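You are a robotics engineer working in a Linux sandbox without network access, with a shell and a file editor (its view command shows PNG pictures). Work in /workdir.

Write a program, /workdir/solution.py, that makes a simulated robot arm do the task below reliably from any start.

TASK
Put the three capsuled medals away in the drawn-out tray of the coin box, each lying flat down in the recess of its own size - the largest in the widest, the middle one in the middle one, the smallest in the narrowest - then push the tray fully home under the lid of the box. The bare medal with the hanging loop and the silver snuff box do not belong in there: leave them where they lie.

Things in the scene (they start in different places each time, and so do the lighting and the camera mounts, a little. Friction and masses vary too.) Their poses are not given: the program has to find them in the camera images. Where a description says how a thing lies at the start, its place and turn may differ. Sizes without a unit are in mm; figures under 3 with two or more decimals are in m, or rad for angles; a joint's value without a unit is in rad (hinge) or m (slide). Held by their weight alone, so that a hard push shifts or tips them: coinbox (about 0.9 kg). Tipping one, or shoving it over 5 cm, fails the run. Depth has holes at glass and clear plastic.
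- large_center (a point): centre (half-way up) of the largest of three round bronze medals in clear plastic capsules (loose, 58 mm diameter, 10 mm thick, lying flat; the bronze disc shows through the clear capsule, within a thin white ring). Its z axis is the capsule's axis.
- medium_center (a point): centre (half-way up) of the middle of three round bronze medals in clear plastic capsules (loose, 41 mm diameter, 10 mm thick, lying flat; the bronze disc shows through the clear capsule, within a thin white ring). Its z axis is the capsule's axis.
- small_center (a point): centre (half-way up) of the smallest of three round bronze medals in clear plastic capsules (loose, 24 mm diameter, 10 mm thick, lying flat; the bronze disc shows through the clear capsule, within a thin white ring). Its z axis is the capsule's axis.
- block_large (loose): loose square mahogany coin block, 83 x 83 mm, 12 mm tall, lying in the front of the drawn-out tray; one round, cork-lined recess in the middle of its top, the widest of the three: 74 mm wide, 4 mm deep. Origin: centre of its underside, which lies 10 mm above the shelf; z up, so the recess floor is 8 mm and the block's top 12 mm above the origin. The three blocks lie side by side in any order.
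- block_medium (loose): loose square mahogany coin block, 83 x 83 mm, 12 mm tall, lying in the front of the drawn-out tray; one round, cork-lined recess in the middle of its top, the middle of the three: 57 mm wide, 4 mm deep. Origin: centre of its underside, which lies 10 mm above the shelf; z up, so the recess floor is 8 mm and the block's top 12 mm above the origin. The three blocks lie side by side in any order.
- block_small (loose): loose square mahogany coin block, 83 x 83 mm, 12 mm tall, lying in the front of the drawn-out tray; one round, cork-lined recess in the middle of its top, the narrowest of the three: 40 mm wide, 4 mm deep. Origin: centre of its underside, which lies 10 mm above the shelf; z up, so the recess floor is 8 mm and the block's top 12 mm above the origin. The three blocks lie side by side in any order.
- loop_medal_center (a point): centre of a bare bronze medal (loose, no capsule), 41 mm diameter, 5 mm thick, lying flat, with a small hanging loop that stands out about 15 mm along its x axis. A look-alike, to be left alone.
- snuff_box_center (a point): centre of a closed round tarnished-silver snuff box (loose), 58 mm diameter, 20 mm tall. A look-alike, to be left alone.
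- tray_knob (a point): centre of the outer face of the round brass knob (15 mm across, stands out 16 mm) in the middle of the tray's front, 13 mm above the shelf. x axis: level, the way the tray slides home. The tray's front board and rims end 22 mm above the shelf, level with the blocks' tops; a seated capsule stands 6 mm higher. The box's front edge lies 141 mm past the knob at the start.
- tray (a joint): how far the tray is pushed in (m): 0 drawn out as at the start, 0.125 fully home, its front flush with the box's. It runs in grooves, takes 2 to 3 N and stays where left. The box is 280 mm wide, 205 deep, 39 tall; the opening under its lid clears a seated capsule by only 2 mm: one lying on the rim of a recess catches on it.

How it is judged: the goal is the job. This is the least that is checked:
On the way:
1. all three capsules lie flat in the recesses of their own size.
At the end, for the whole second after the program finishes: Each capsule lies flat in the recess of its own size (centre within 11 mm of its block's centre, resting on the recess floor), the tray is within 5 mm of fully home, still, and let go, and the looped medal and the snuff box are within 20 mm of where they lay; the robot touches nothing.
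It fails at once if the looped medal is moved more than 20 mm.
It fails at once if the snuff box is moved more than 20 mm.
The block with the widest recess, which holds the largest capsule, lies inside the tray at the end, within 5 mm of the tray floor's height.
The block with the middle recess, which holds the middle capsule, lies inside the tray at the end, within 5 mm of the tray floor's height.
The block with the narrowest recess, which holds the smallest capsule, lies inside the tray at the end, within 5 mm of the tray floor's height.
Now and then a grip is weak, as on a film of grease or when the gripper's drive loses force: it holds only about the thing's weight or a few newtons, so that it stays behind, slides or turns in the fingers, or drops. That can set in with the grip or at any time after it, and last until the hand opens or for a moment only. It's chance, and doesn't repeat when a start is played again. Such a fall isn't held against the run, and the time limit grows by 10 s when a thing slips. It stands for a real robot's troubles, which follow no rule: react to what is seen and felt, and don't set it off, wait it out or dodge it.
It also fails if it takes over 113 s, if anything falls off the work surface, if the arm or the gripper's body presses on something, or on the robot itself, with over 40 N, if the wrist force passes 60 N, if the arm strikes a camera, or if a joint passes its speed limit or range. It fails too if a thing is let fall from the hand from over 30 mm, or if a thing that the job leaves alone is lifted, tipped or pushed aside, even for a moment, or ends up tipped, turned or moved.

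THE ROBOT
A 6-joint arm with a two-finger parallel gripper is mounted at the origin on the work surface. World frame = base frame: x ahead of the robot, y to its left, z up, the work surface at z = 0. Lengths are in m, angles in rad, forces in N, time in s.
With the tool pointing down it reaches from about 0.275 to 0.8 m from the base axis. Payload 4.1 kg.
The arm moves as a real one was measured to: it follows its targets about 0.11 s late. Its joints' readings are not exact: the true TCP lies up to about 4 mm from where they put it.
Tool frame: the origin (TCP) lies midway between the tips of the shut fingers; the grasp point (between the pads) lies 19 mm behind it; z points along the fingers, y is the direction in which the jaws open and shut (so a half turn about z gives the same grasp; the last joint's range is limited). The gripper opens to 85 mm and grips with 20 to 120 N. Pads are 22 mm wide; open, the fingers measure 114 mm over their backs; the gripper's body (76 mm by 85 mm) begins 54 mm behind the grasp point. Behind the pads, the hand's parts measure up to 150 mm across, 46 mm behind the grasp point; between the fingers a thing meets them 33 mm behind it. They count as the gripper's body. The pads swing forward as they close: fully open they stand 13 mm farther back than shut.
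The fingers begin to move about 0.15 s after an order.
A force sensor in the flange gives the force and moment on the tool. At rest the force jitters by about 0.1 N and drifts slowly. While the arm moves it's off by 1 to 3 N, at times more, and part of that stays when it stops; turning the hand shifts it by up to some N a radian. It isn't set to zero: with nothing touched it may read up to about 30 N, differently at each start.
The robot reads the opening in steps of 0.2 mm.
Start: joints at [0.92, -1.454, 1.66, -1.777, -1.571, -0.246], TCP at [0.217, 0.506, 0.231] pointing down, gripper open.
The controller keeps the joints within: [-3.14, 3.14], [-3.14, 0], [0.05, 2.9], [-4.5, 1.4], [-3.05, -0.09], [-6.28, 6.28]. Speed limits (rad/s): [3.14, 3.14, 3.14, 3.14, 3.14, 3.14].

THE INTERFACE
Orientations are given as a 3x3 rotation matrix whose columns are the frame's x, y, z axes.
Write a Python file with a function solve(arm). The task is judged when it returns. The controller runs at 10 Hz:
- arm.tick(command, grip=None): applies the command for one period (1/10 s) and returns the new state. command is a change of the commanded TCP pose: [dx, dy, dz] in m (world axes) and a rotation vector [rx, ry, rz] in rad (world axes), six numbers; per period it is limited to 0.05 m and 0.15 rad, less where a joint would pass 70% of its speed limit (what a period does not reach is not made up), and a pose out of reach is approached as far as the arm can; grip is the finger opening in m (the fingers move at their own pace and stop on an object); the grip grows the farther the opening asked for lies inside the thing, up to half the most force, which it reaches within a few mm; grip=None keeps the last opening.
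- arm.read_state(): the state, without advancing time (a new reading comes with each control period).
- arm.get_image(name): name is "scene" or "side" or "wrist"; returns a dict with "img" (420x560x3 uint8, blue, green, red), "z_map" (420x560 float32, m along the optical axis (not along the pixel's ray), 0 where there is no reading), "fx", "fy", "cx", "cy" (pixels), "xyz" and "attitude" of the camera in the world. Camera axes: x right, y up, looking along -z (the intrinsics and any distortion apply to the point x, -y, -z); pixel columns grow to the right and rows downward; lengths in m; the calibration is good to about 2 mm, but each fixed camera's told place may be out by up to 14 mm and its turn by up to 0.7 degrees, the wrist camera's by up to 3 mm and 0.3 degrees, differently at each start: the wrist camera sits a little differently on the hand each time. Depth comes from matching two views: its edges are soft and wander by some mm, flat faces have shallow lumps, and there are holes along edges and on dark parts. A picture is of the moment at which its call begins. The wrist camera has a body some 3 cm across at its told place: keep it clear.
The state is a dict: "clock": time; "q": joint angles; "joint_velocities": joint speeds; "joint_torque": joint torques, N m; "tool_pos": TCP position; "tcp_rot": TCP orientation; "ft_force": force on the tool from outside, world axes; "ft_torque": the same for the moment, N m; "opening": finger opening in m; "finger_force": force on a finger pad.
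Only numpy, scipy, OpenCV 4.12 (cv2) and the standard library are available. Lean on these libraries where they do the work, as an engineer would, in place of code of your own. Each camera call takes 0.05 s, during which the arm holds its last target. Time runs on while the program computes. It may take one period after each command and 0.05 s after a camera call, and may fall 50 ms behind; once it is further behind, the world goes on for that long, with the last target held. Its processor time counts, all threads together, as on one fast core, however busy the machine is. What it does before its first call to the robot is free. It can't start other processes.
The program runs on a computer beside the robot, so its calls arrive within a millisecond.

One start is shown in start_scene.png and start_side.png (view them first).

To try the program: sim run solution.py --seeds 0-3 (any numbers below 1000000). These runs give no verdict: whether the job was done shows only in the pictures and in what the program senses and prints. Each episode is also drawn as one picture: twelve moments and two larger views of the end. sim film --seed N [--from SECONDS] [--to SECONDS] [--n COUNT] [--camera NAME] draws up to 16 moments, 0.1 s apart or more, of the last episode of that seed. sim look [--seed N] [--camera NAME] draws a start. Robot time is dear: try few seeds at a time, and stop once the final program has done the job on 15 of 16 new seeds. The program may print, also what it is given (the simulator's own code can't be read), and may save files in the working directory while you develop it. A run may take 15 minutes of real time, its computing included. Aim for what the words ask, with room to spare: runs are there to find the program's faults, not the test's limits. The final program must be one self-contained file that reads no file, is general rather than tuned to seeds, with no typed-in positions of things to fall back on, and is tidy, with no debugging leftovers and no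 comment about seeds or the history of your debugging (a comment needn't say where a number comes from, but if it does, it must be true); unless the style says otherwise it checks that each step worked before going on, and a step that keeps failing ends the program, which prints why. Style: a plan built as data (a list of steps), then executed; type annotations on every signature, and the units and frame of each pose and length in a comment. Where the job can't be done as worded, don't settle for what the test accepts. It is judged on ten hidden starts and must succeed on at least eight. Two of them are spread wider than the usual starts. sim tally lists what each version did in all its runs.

View /workdir/start_scene.png

View /workdir/start_side.png

```bash
cd /workdir; ls -la; sim --help; sim run --help; sim look --help; sim film --help; python3 -V; nproc
```

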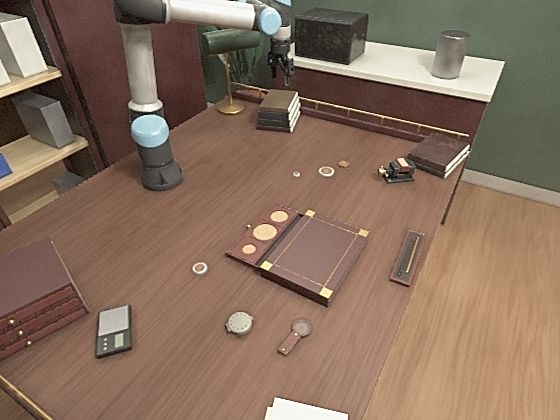

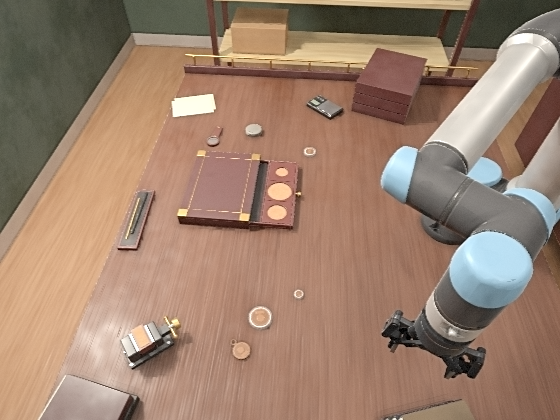

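```text
total 704
drwxr-xr-x  3 agent agent   4096 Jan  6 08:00 .
drwxr-xr-x 23 root  root    4096 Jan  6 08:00 ..
drwxr-xr-x  2 agent agent   4096 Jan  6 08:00 pics
-rw-r--r--  1 agent agent 376466 Jan  1  1970 start_scene.png
-rw-r--r--  1 agent agent 330931 Jan  1  1970 start_side.png
usage: sim [-h] {run,look,film,tally} ...

positional arguments:
  {run,look,film,tally}

options:
  -h, --help            show this help message and exit
usage: sim run [-h] [--seeds SEEDS] [--film] program

positional arguments:
  program

options:
  -h, --help     show this help message and exit
  --seeds SEEDS
  --film
usage: sim look [-h] [--seed SEED] [--camera CAMERA]

options:
  -h, --help       show this help message and exit
  --seed SEED
  --camera CAMERA
usage: sim film [-h] [--seed SEED] [--from START] [--to STOP] [--n N]
                [--camera CAMERA]

options:
  -h, --help       show this help message and exit
  --seed SEED
  --from START
  --to STOP
  --n N
  --camera CAMERA
Python 3.13.15
4
```

```bash
cd /workdir; for s in 1 2 3 4 5 6; do sim look --seed $s --camera side; done; sim look --seed 1 --camera wrist; ls pics; python3 -c "import cv2,scipy,numpy;print(cv2.__version__,scipy.__version__,numpy.__version__)"; python3 -c "import matplotlib"
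```

```text
picture: /workdir/pics/look_1.png
picture: /workdir/pics/look_2.png
picture: /workdir/pics/look_3.png
picture: /workdir/pics/look_4.png
picture: /workdir/pics/look_5.png
picture: /workdir/pics/look_6.png
picture: /workdir/pics/look_7.png
look_1.png
look_2.png
look_3.png
look_4.png
look_5.png
look_6.png
look_7.png
4.12.0 1.16.1 2.3.5
Traceback (most recent call last):
  File "<string>", line 1, in <module>
    import matplotlib
ModuleNotFoundError: No module named 'matplotlib'
```

```bash
cd /workdir; python3 -c "
import cv2,numpy as np
I=[cv2.imread(f'pics/look_{i}.png') for i in range(1,8)]
print([i.shape for i in I])
cv2.imwrite('m.png',np.vstack([np.hstack(I[:3]),np.hstack(I[3:6])]))"
```

View /workdir/m.png

View /workdir/pics/look_7.png

```text
[(420, 560, 3), (420, 560, 3), (420, 560, 3), (420, 560, 3), (420, 560, 3), (420, 560, 3), (420, 560, 3)]
```

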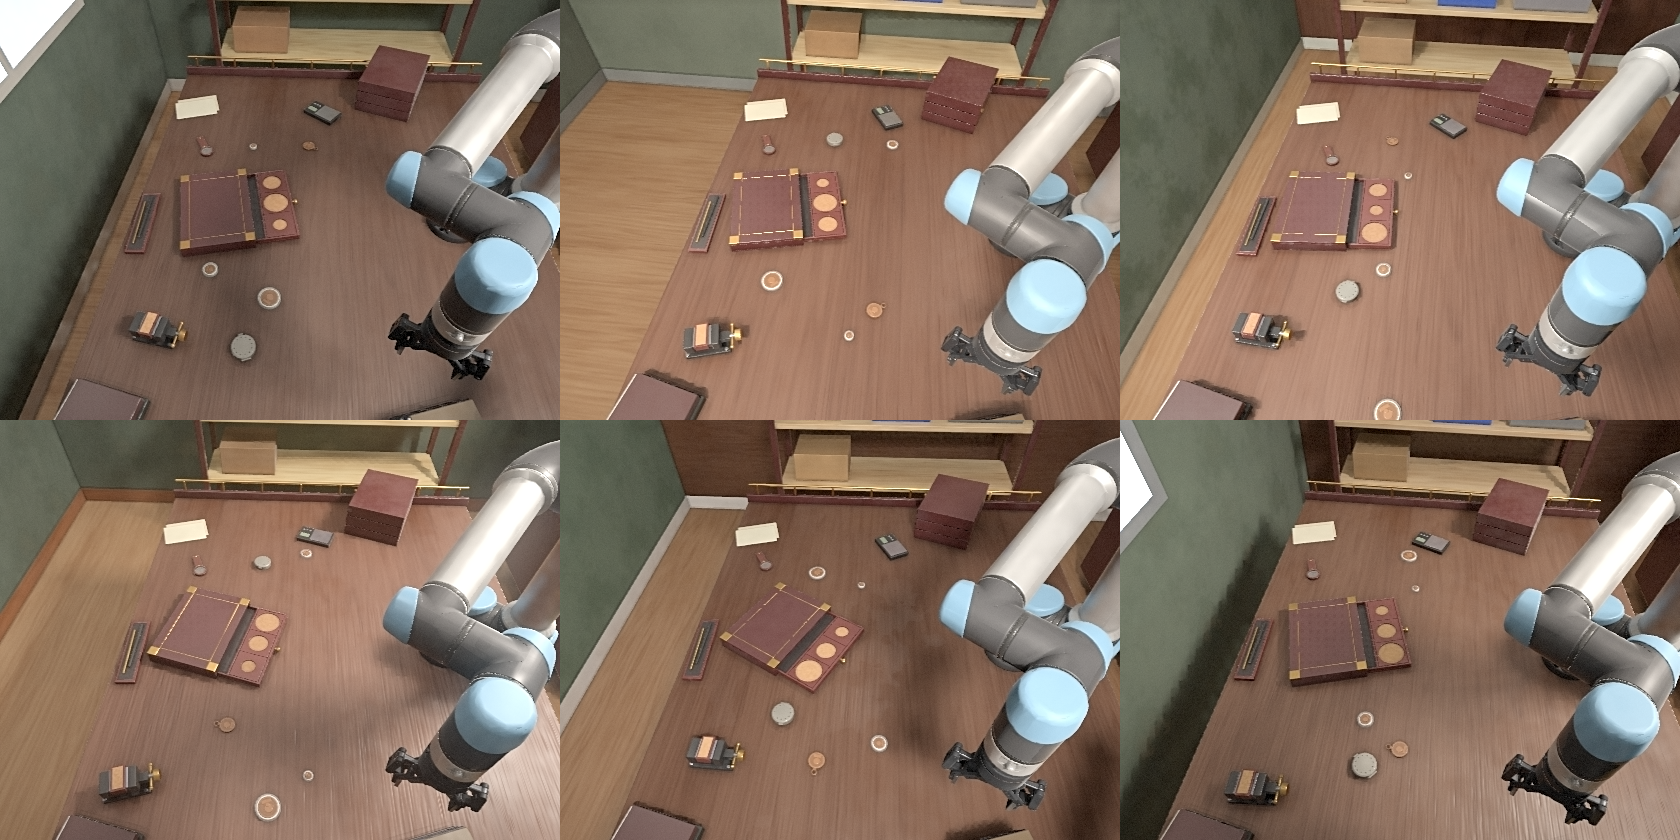

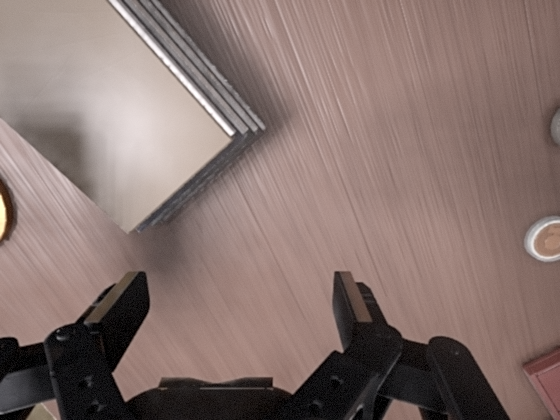

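```bash
cd /workdir; mkdir -p d; cat > ex0.py <<'E'
import numpy as np, pickle
def solve(arm):
    np.set_printoptions(precision=4,suppress=True)
    s=arm.read_state(); print(s)
    out={}
    for n in ['scene','side','wrist']:
        im=arm.get_image(n); out[n]=im
        print(n,{k:v for k,v in im.items() if k not in('img','z_map')})
    R=np.array(s['tcp_rot']);p=np.array(s['tool_pos'])
    print(R.T@(np.array(im['xyz'])-p), R.T@np.array(im['attitude']))
    pickle.dump(out,open('d/ex0.pkl','wb'))
E
sim run ex0.py --seeds 1
```

```text
seed 1: ran (1.45 s)
  peaks (forces smoothed over 0.04 s; joint_speed as a share of its limit): {'wrist_N': 0.02, 'joint_speed': 0.0}
  printed:
    {'clock': 0.0, 'q': array([ 0.9199, -1.4535,  1.66  , -1.7773, -1.5708, -0.2461]), 'joint_velocities': array([-0.    ,  0.0002, -0.0011,  0.0004,  0.0006,  0.0011]), 'joint_torque': array([  0.01  , -27.9475, -22.6499,  -2.515 ,   0.0091,   0.0095]), 'tool_pos': array([0.2166, 0.5055, 0.2313]), 'tcp_rot': array([[ 0.3938,  0.9192,  0.    ],
           [ 0.9192, -0.3938,  0.    ],
           [ 0.    ,  0.    , -1.    ]]), 'ft_force': array([  1.5073, -11.2778,  -4.8995]), 'ft_torque': array([-0.1148,  0.0491, -0.138 ]), 'finger_force': 0.0, 'opening': 0.08547}
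    scene {'fx': 374.72377085039346, 'fy': 374.72377085039346, 'cx': 283.04009434400496, 'cy': 209.68819788020096, 'xyz': array([ 0.9767, -0.7848,  0.7868]), 'attitude': array([[ 0.8614, -0.3232,  0.3917],
           [ 0.5078,  0.5328, -0.677 ],
           [ 0.0101,  0.7821,  0.6231]])}
    side {'fx': 401.1212450763934, 'fy': 401.1212450763934, 'cx': 277.274676988633, 'cy': 211.51616793727325, 'xyz': array([0.4447, 0.7532, 0.9285]), 'attitude': array([[-0.9974,  0.0486, -0.0536],
           [-0.0716, -0.7707,  0.6331],
           [-0.0105,  0.6353,  0.7722]])}
    wrist {'fx': 321.41864655155774, 'fy': 321.41864655155774, 'cx': 275.6507698209247, 'cy': 205.40656311565084, 'xyz': array([0.2634, 0.5741, 0.3746]), 'attitude': array([[ 0.9192,  0.3734,  0.1253],
           [-0.3939,  0.8707,  0.2946],
           [ 0.0009, -0.3201,  0.9474]])}
    [ 0.0815  0.016  -0.1433] [[-0.      0.9474  0.3201]
     [ 1.      0.0003 -0.0009]
     [-0.0009  0.3201 -0.9474]]
1 run
```

```bash
cd /workdir; cat > ex1.py <<'E'
import numpy as np, pickle, os, glob
from scipy.spatial.transform import Rotation as Ro
def down(yaw,tilt=0):
    return Ro.from_euler('z',yaw).as_matrix()@np.diag([1,-1,-1.])@Ro.from_euler('y',tilt).as_matrix()
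def move(arm,p,R,g=None,v=0.4):
    s=arm.read_state(); d=np.array(p)-s['tool_pos']; r=Ro.from_matrix(R@s['tcp_rot'].T).as_rotvec()
    n=int(max(3,np.ceil(1.5*np.linalg.norm(d)/v*10),np.ceil(1.5*np.linalg.norm(r)/0.13)))
    u=np.linspace(0,1,n+1);u=np.diff(3*u*u-2*u**3)
    for k in u: s=arm.tick(np.r_[d*k,r*k],g)
    e=[]
    for i in range(4):
        s=arm.tick(np.zeros(6)); e.append(np.round(np.linalg.norm(s['tool_pos']-p)*1e3,2))
    print(round(s['clock'],1),[float(x) for x in e],s['q'].round(2),s['ft_force'].round(1))
def solve(arm):
    out=[arm.get_image(n) for n in ['scene','side']]
    for y in (0.36,0,-0.36):
        move(arm,[0.45,y,0.3],down(0,0.3))
        out.append(arm.get_image('wrist'))
    k=len(glob.glob('d/s*.pkl'))
    pickle.dump(out,open(f'd/s{int(out[0]["fx"]*1000)}.pkl','wb')); print(int(out[0]["fx"]*1000))
E
sim run ex1.py --seeds 1-6
cat > viz.py <<'E'
import numpy as np,cv2,pickle
def ortho(im,x0,x1,y0,y1,res,z=0.0,key='img'):
    xs=np.arange(x1,x0,-res);ys=np.arange(y1,y0,-res)
    X,Y=np.meshgrid(xs,ys,indexing='ij')
    P=(np.stack([X,Y,np.full_like(X,z)],-1)-im['xyz'])@im['attitude']
    u=im['cx']+im['fx']*P[...,0]/-P[...,2];v=im['cy']-im['fy']*P[...,1]/-P[...,2]
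    return cv2.remap(im[key],u.astype('f4'),v.astype('f4'),cv2.INTER_LINEAR)
def cloud(im):
    v,u=np.mgrid[:420,:560];z=im['z_map']
    P=np.stack([(u-im['cx'])/im['fx']*z,-(v-im['cy'])/im['fy']*z,-z],-1)@im['attitude'].T+im['xyz']
    P[z==0]=np.nan
    return P
def hviz(im,lo=-0.01,hi=0.04):
    h=cloud(im)[...,2];c=cv2.applyColorMap(np.clip((np.nan_to_num(h)-lo)/(hi-lo)*255,0,255).astype('u1'),cv2.COLORMAP_TURBO);c[np.isnan(h)]=0
    return c
E
python3 -c "
from viz import *
import glob
F=sorted(glob.glob('d/s*.pkl'));print(F)
D=[pickle.load(open(f,'rb')) for f in F]
O=[ortho(d[0],0,1,-.8,.8,.0025) for d in D]
for o in O:
  for i in range(0,640,40): o[::4,i]=255
  for i in range(0,400,40): o[i,::4]=255
cv2.imwrite('m.png',np.vstack([np.hstack(O[:3]),np.hstack(O[3:6])]))
cv2.imwrite('m2.png',np.vstack([np.hstack([i['img'] for i in D[0][2:]]),np.hstack([hviz(i) for i in D[0][2:]]),np.hstack([i['img'] for i in D[1][2:]])]))
"
```

View /workdir/m.png

View /workdir/m2.png

```text
seed 1: ran (6.95 s)
  peaks (forces smoothed over 0.04 s; joint_speed as a share of its limit): {'wrist_N': 1.21, 'joint_speed': 0.32}
  printed:
    1.9 [1.17, 0.15, 0.01, 0.0] [ 0.51 -1.54  1.68 -1.97 -1.72  0.49] [ -3.  -11.   -5.8]
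    3.8 [1.42, 0.14, 0.01, 0.0] [-0.37 -1.91  1.99 -1.93 -1.46 -0.36] [-1.6 -9.8 -6.3]
    5.6 [1.43, 0.19, 0.04, 0.01] [-1.04 -1.55  1.66 -1.84 -1.31 -1.02] [ -3.  -10.7  -5.1]
    374723
seed 2: ran (6.95 s)
  peaks (forces smoothed over 0.04 s; joint_speed as a share of its limit): {'wrist_N': 1.21, 'joint_speed': 0.32}
  printed:
    1.9 [1.18, 0.16, 0.02, 0.01] [ 0.51 -1.54  1.68 -1.97 -1.72  0.49] [ -2.8  -4.9 -17. ]
    3.8 [1.41, 0.13, 0.01, 0.01] [-0.37 -1.91  1.99 -1.93 -1.46 -0.36] [ -1.6  -5.2 -15.7]
    5.6 [1.43, 0.19, 0.04, 0.01] [-1.04 -1.55  1.66 -1.84 -1.31 -1.02] [ -2.4  -4.1 -16.1]
    374723
seed 3: ran (6.95 s)
  peaks (forces smoothed over 0.04 s; joint_speed as a share of its limit): {'wrist_N': 1.21, 'joint_speed': 0.32}
  printed:
    1.9 [1.18, 0.16, 0.02, 0.01] [ 0.51 -1.54  1.68 -1.97 -1.72  0.49] [ 4.4 -1.2  0.4]
    3.8 [1.41, 0.14, 0.01, 0.01] [-0.37 -1.91  1.99 -1.93 -1.46 -0.36] [ 5.4 -0.5  0.4]
    5.6 [1.44, 0.19, 0.05, 0.01] [-1.04 -1.55  1.66 -1.84 -1.31 -1.02] [ 5.9 -1.1  0.5]
    374723
seed 4: ran (6.95 s)
  peaks (forces smoothed over 0.04 s; joint_speed as a share of its limit): {'wrist_N': 1.21, 'joint_speed': 0.32}
  printed:
    1.9 [1.17, 0.16, 0.02, 0.01] [ 0.51 -1.54  1.68 -1.97 -1.72  0.49] [-14.2   1.4  -5.4]
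    3.8 [1.41, 0.14, 0.01, 0.01] [-0.37 -1.91  1.99 -1.93 -1.46 -0.36] [-12.7   2.6  -4.6]
    5.6 [1.43, 0.19, 0.04, 0.01] [-1.04 -1.55  1.66 -1.84 -1.31 -1.02] [-13.5   2.9  -4.7]
    374723
seed 5: ran (6.95 s)
  peaks (forces smoothed over 0.04 s; joint_speed as a share of its limit): {'wrist_N': 1.21, 'joint_speed': 0.32}
  printed:
    1.9 [1.17, 0.16, 0.02, 0.01] [ 0.51 -1.54  1.68 -1.97 -1.72  0.49] [  3.2 -14.   -2.5]
    3.8 [1.41, 0.13, 0.0, 0.01] [-0.37 -1.91  1.99 -1.93 -1.46 -0.36] [  3.7 -13.9  -3. ]
    5.6 [1.44, 0.18, 0.04, 0.01] [-1.04 -1.55  1.66 -1.84 -1.31 -1.02] [  4.6 -14.4  -3.4]
    374723
seed 6: ran (6.95 s)
  peaks (forces smoothed over 0.04 s; joint_speed as a share of its limit): {'wrist_N': 1.21, 'joint_speed': 0.32}
  printed:
    1.9 [1.18, 0.16, 0.02, 0.0] [ 0.51 -1.54  1.68 -1.97 -1.72  0.49] [-4.4 12.1  1.4]
    3.8 [1.41, 0.14, 0.01, 0.0] [-0.37 -1.91  1.99 -1.93 -1.46 -0.36] [-3.6 12.6  2.5]
    5.6 [1.43, 0.19, 0.04, 0.0] [-1.04 -1.55  1.66 -1.84 -1.31 -1.02] [-5.  13.4  3.2]
    374723
seed 1 drawn, picture: /workdir/pics/film_7_1.png
seed 2 drawn, picture: /workdir/pics/film_7_2.png
seed 3 drawn, picture: /workdir/pics/film_7_3.png
seed 4 drawn, picture: /workdir/pics/film_7_4.png
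seed 5 drawn, picture: /workdir/pics/film_7_5.png
seed 6 drawn, picture: /workdir/pics/film_7_6.png
6 run
['d/s374723.pkl']
Traceback (most recent call last):
  File "<string>", line 10, in <module>
    cv2.imwrite('m.png',np.vstack([np.hstack(O[:3]),np.hstack(O[3:6])]))
                                                    ~~~~~~~~~^^^^^^^^
ValueError: need at least one array to concatenate
```

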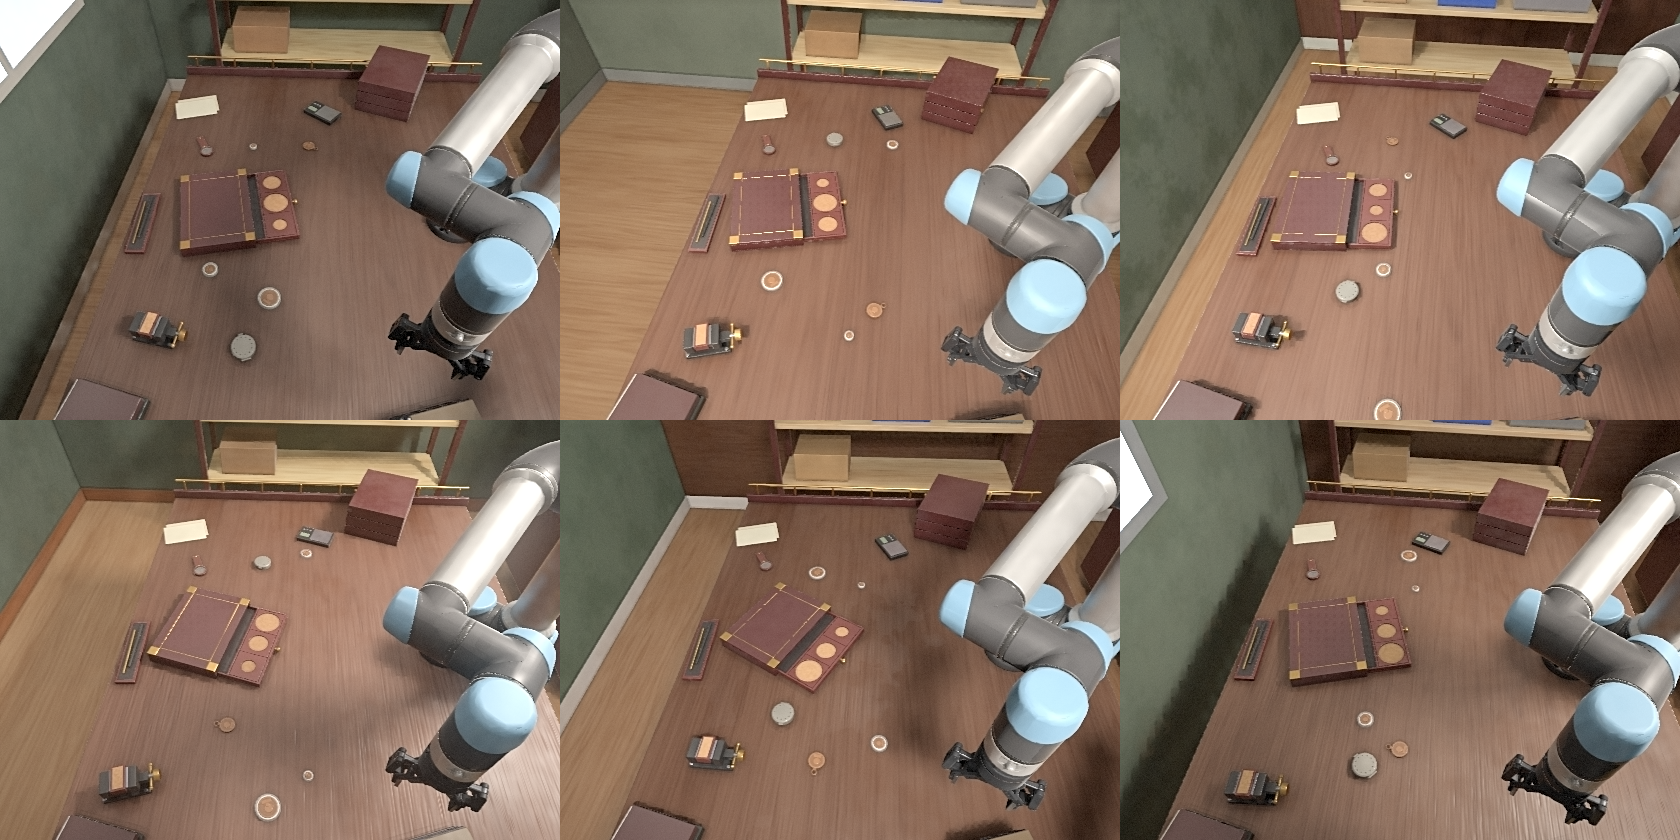

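```text
The path /workdir/m2.png does not exist. Please provide a valid path.
```

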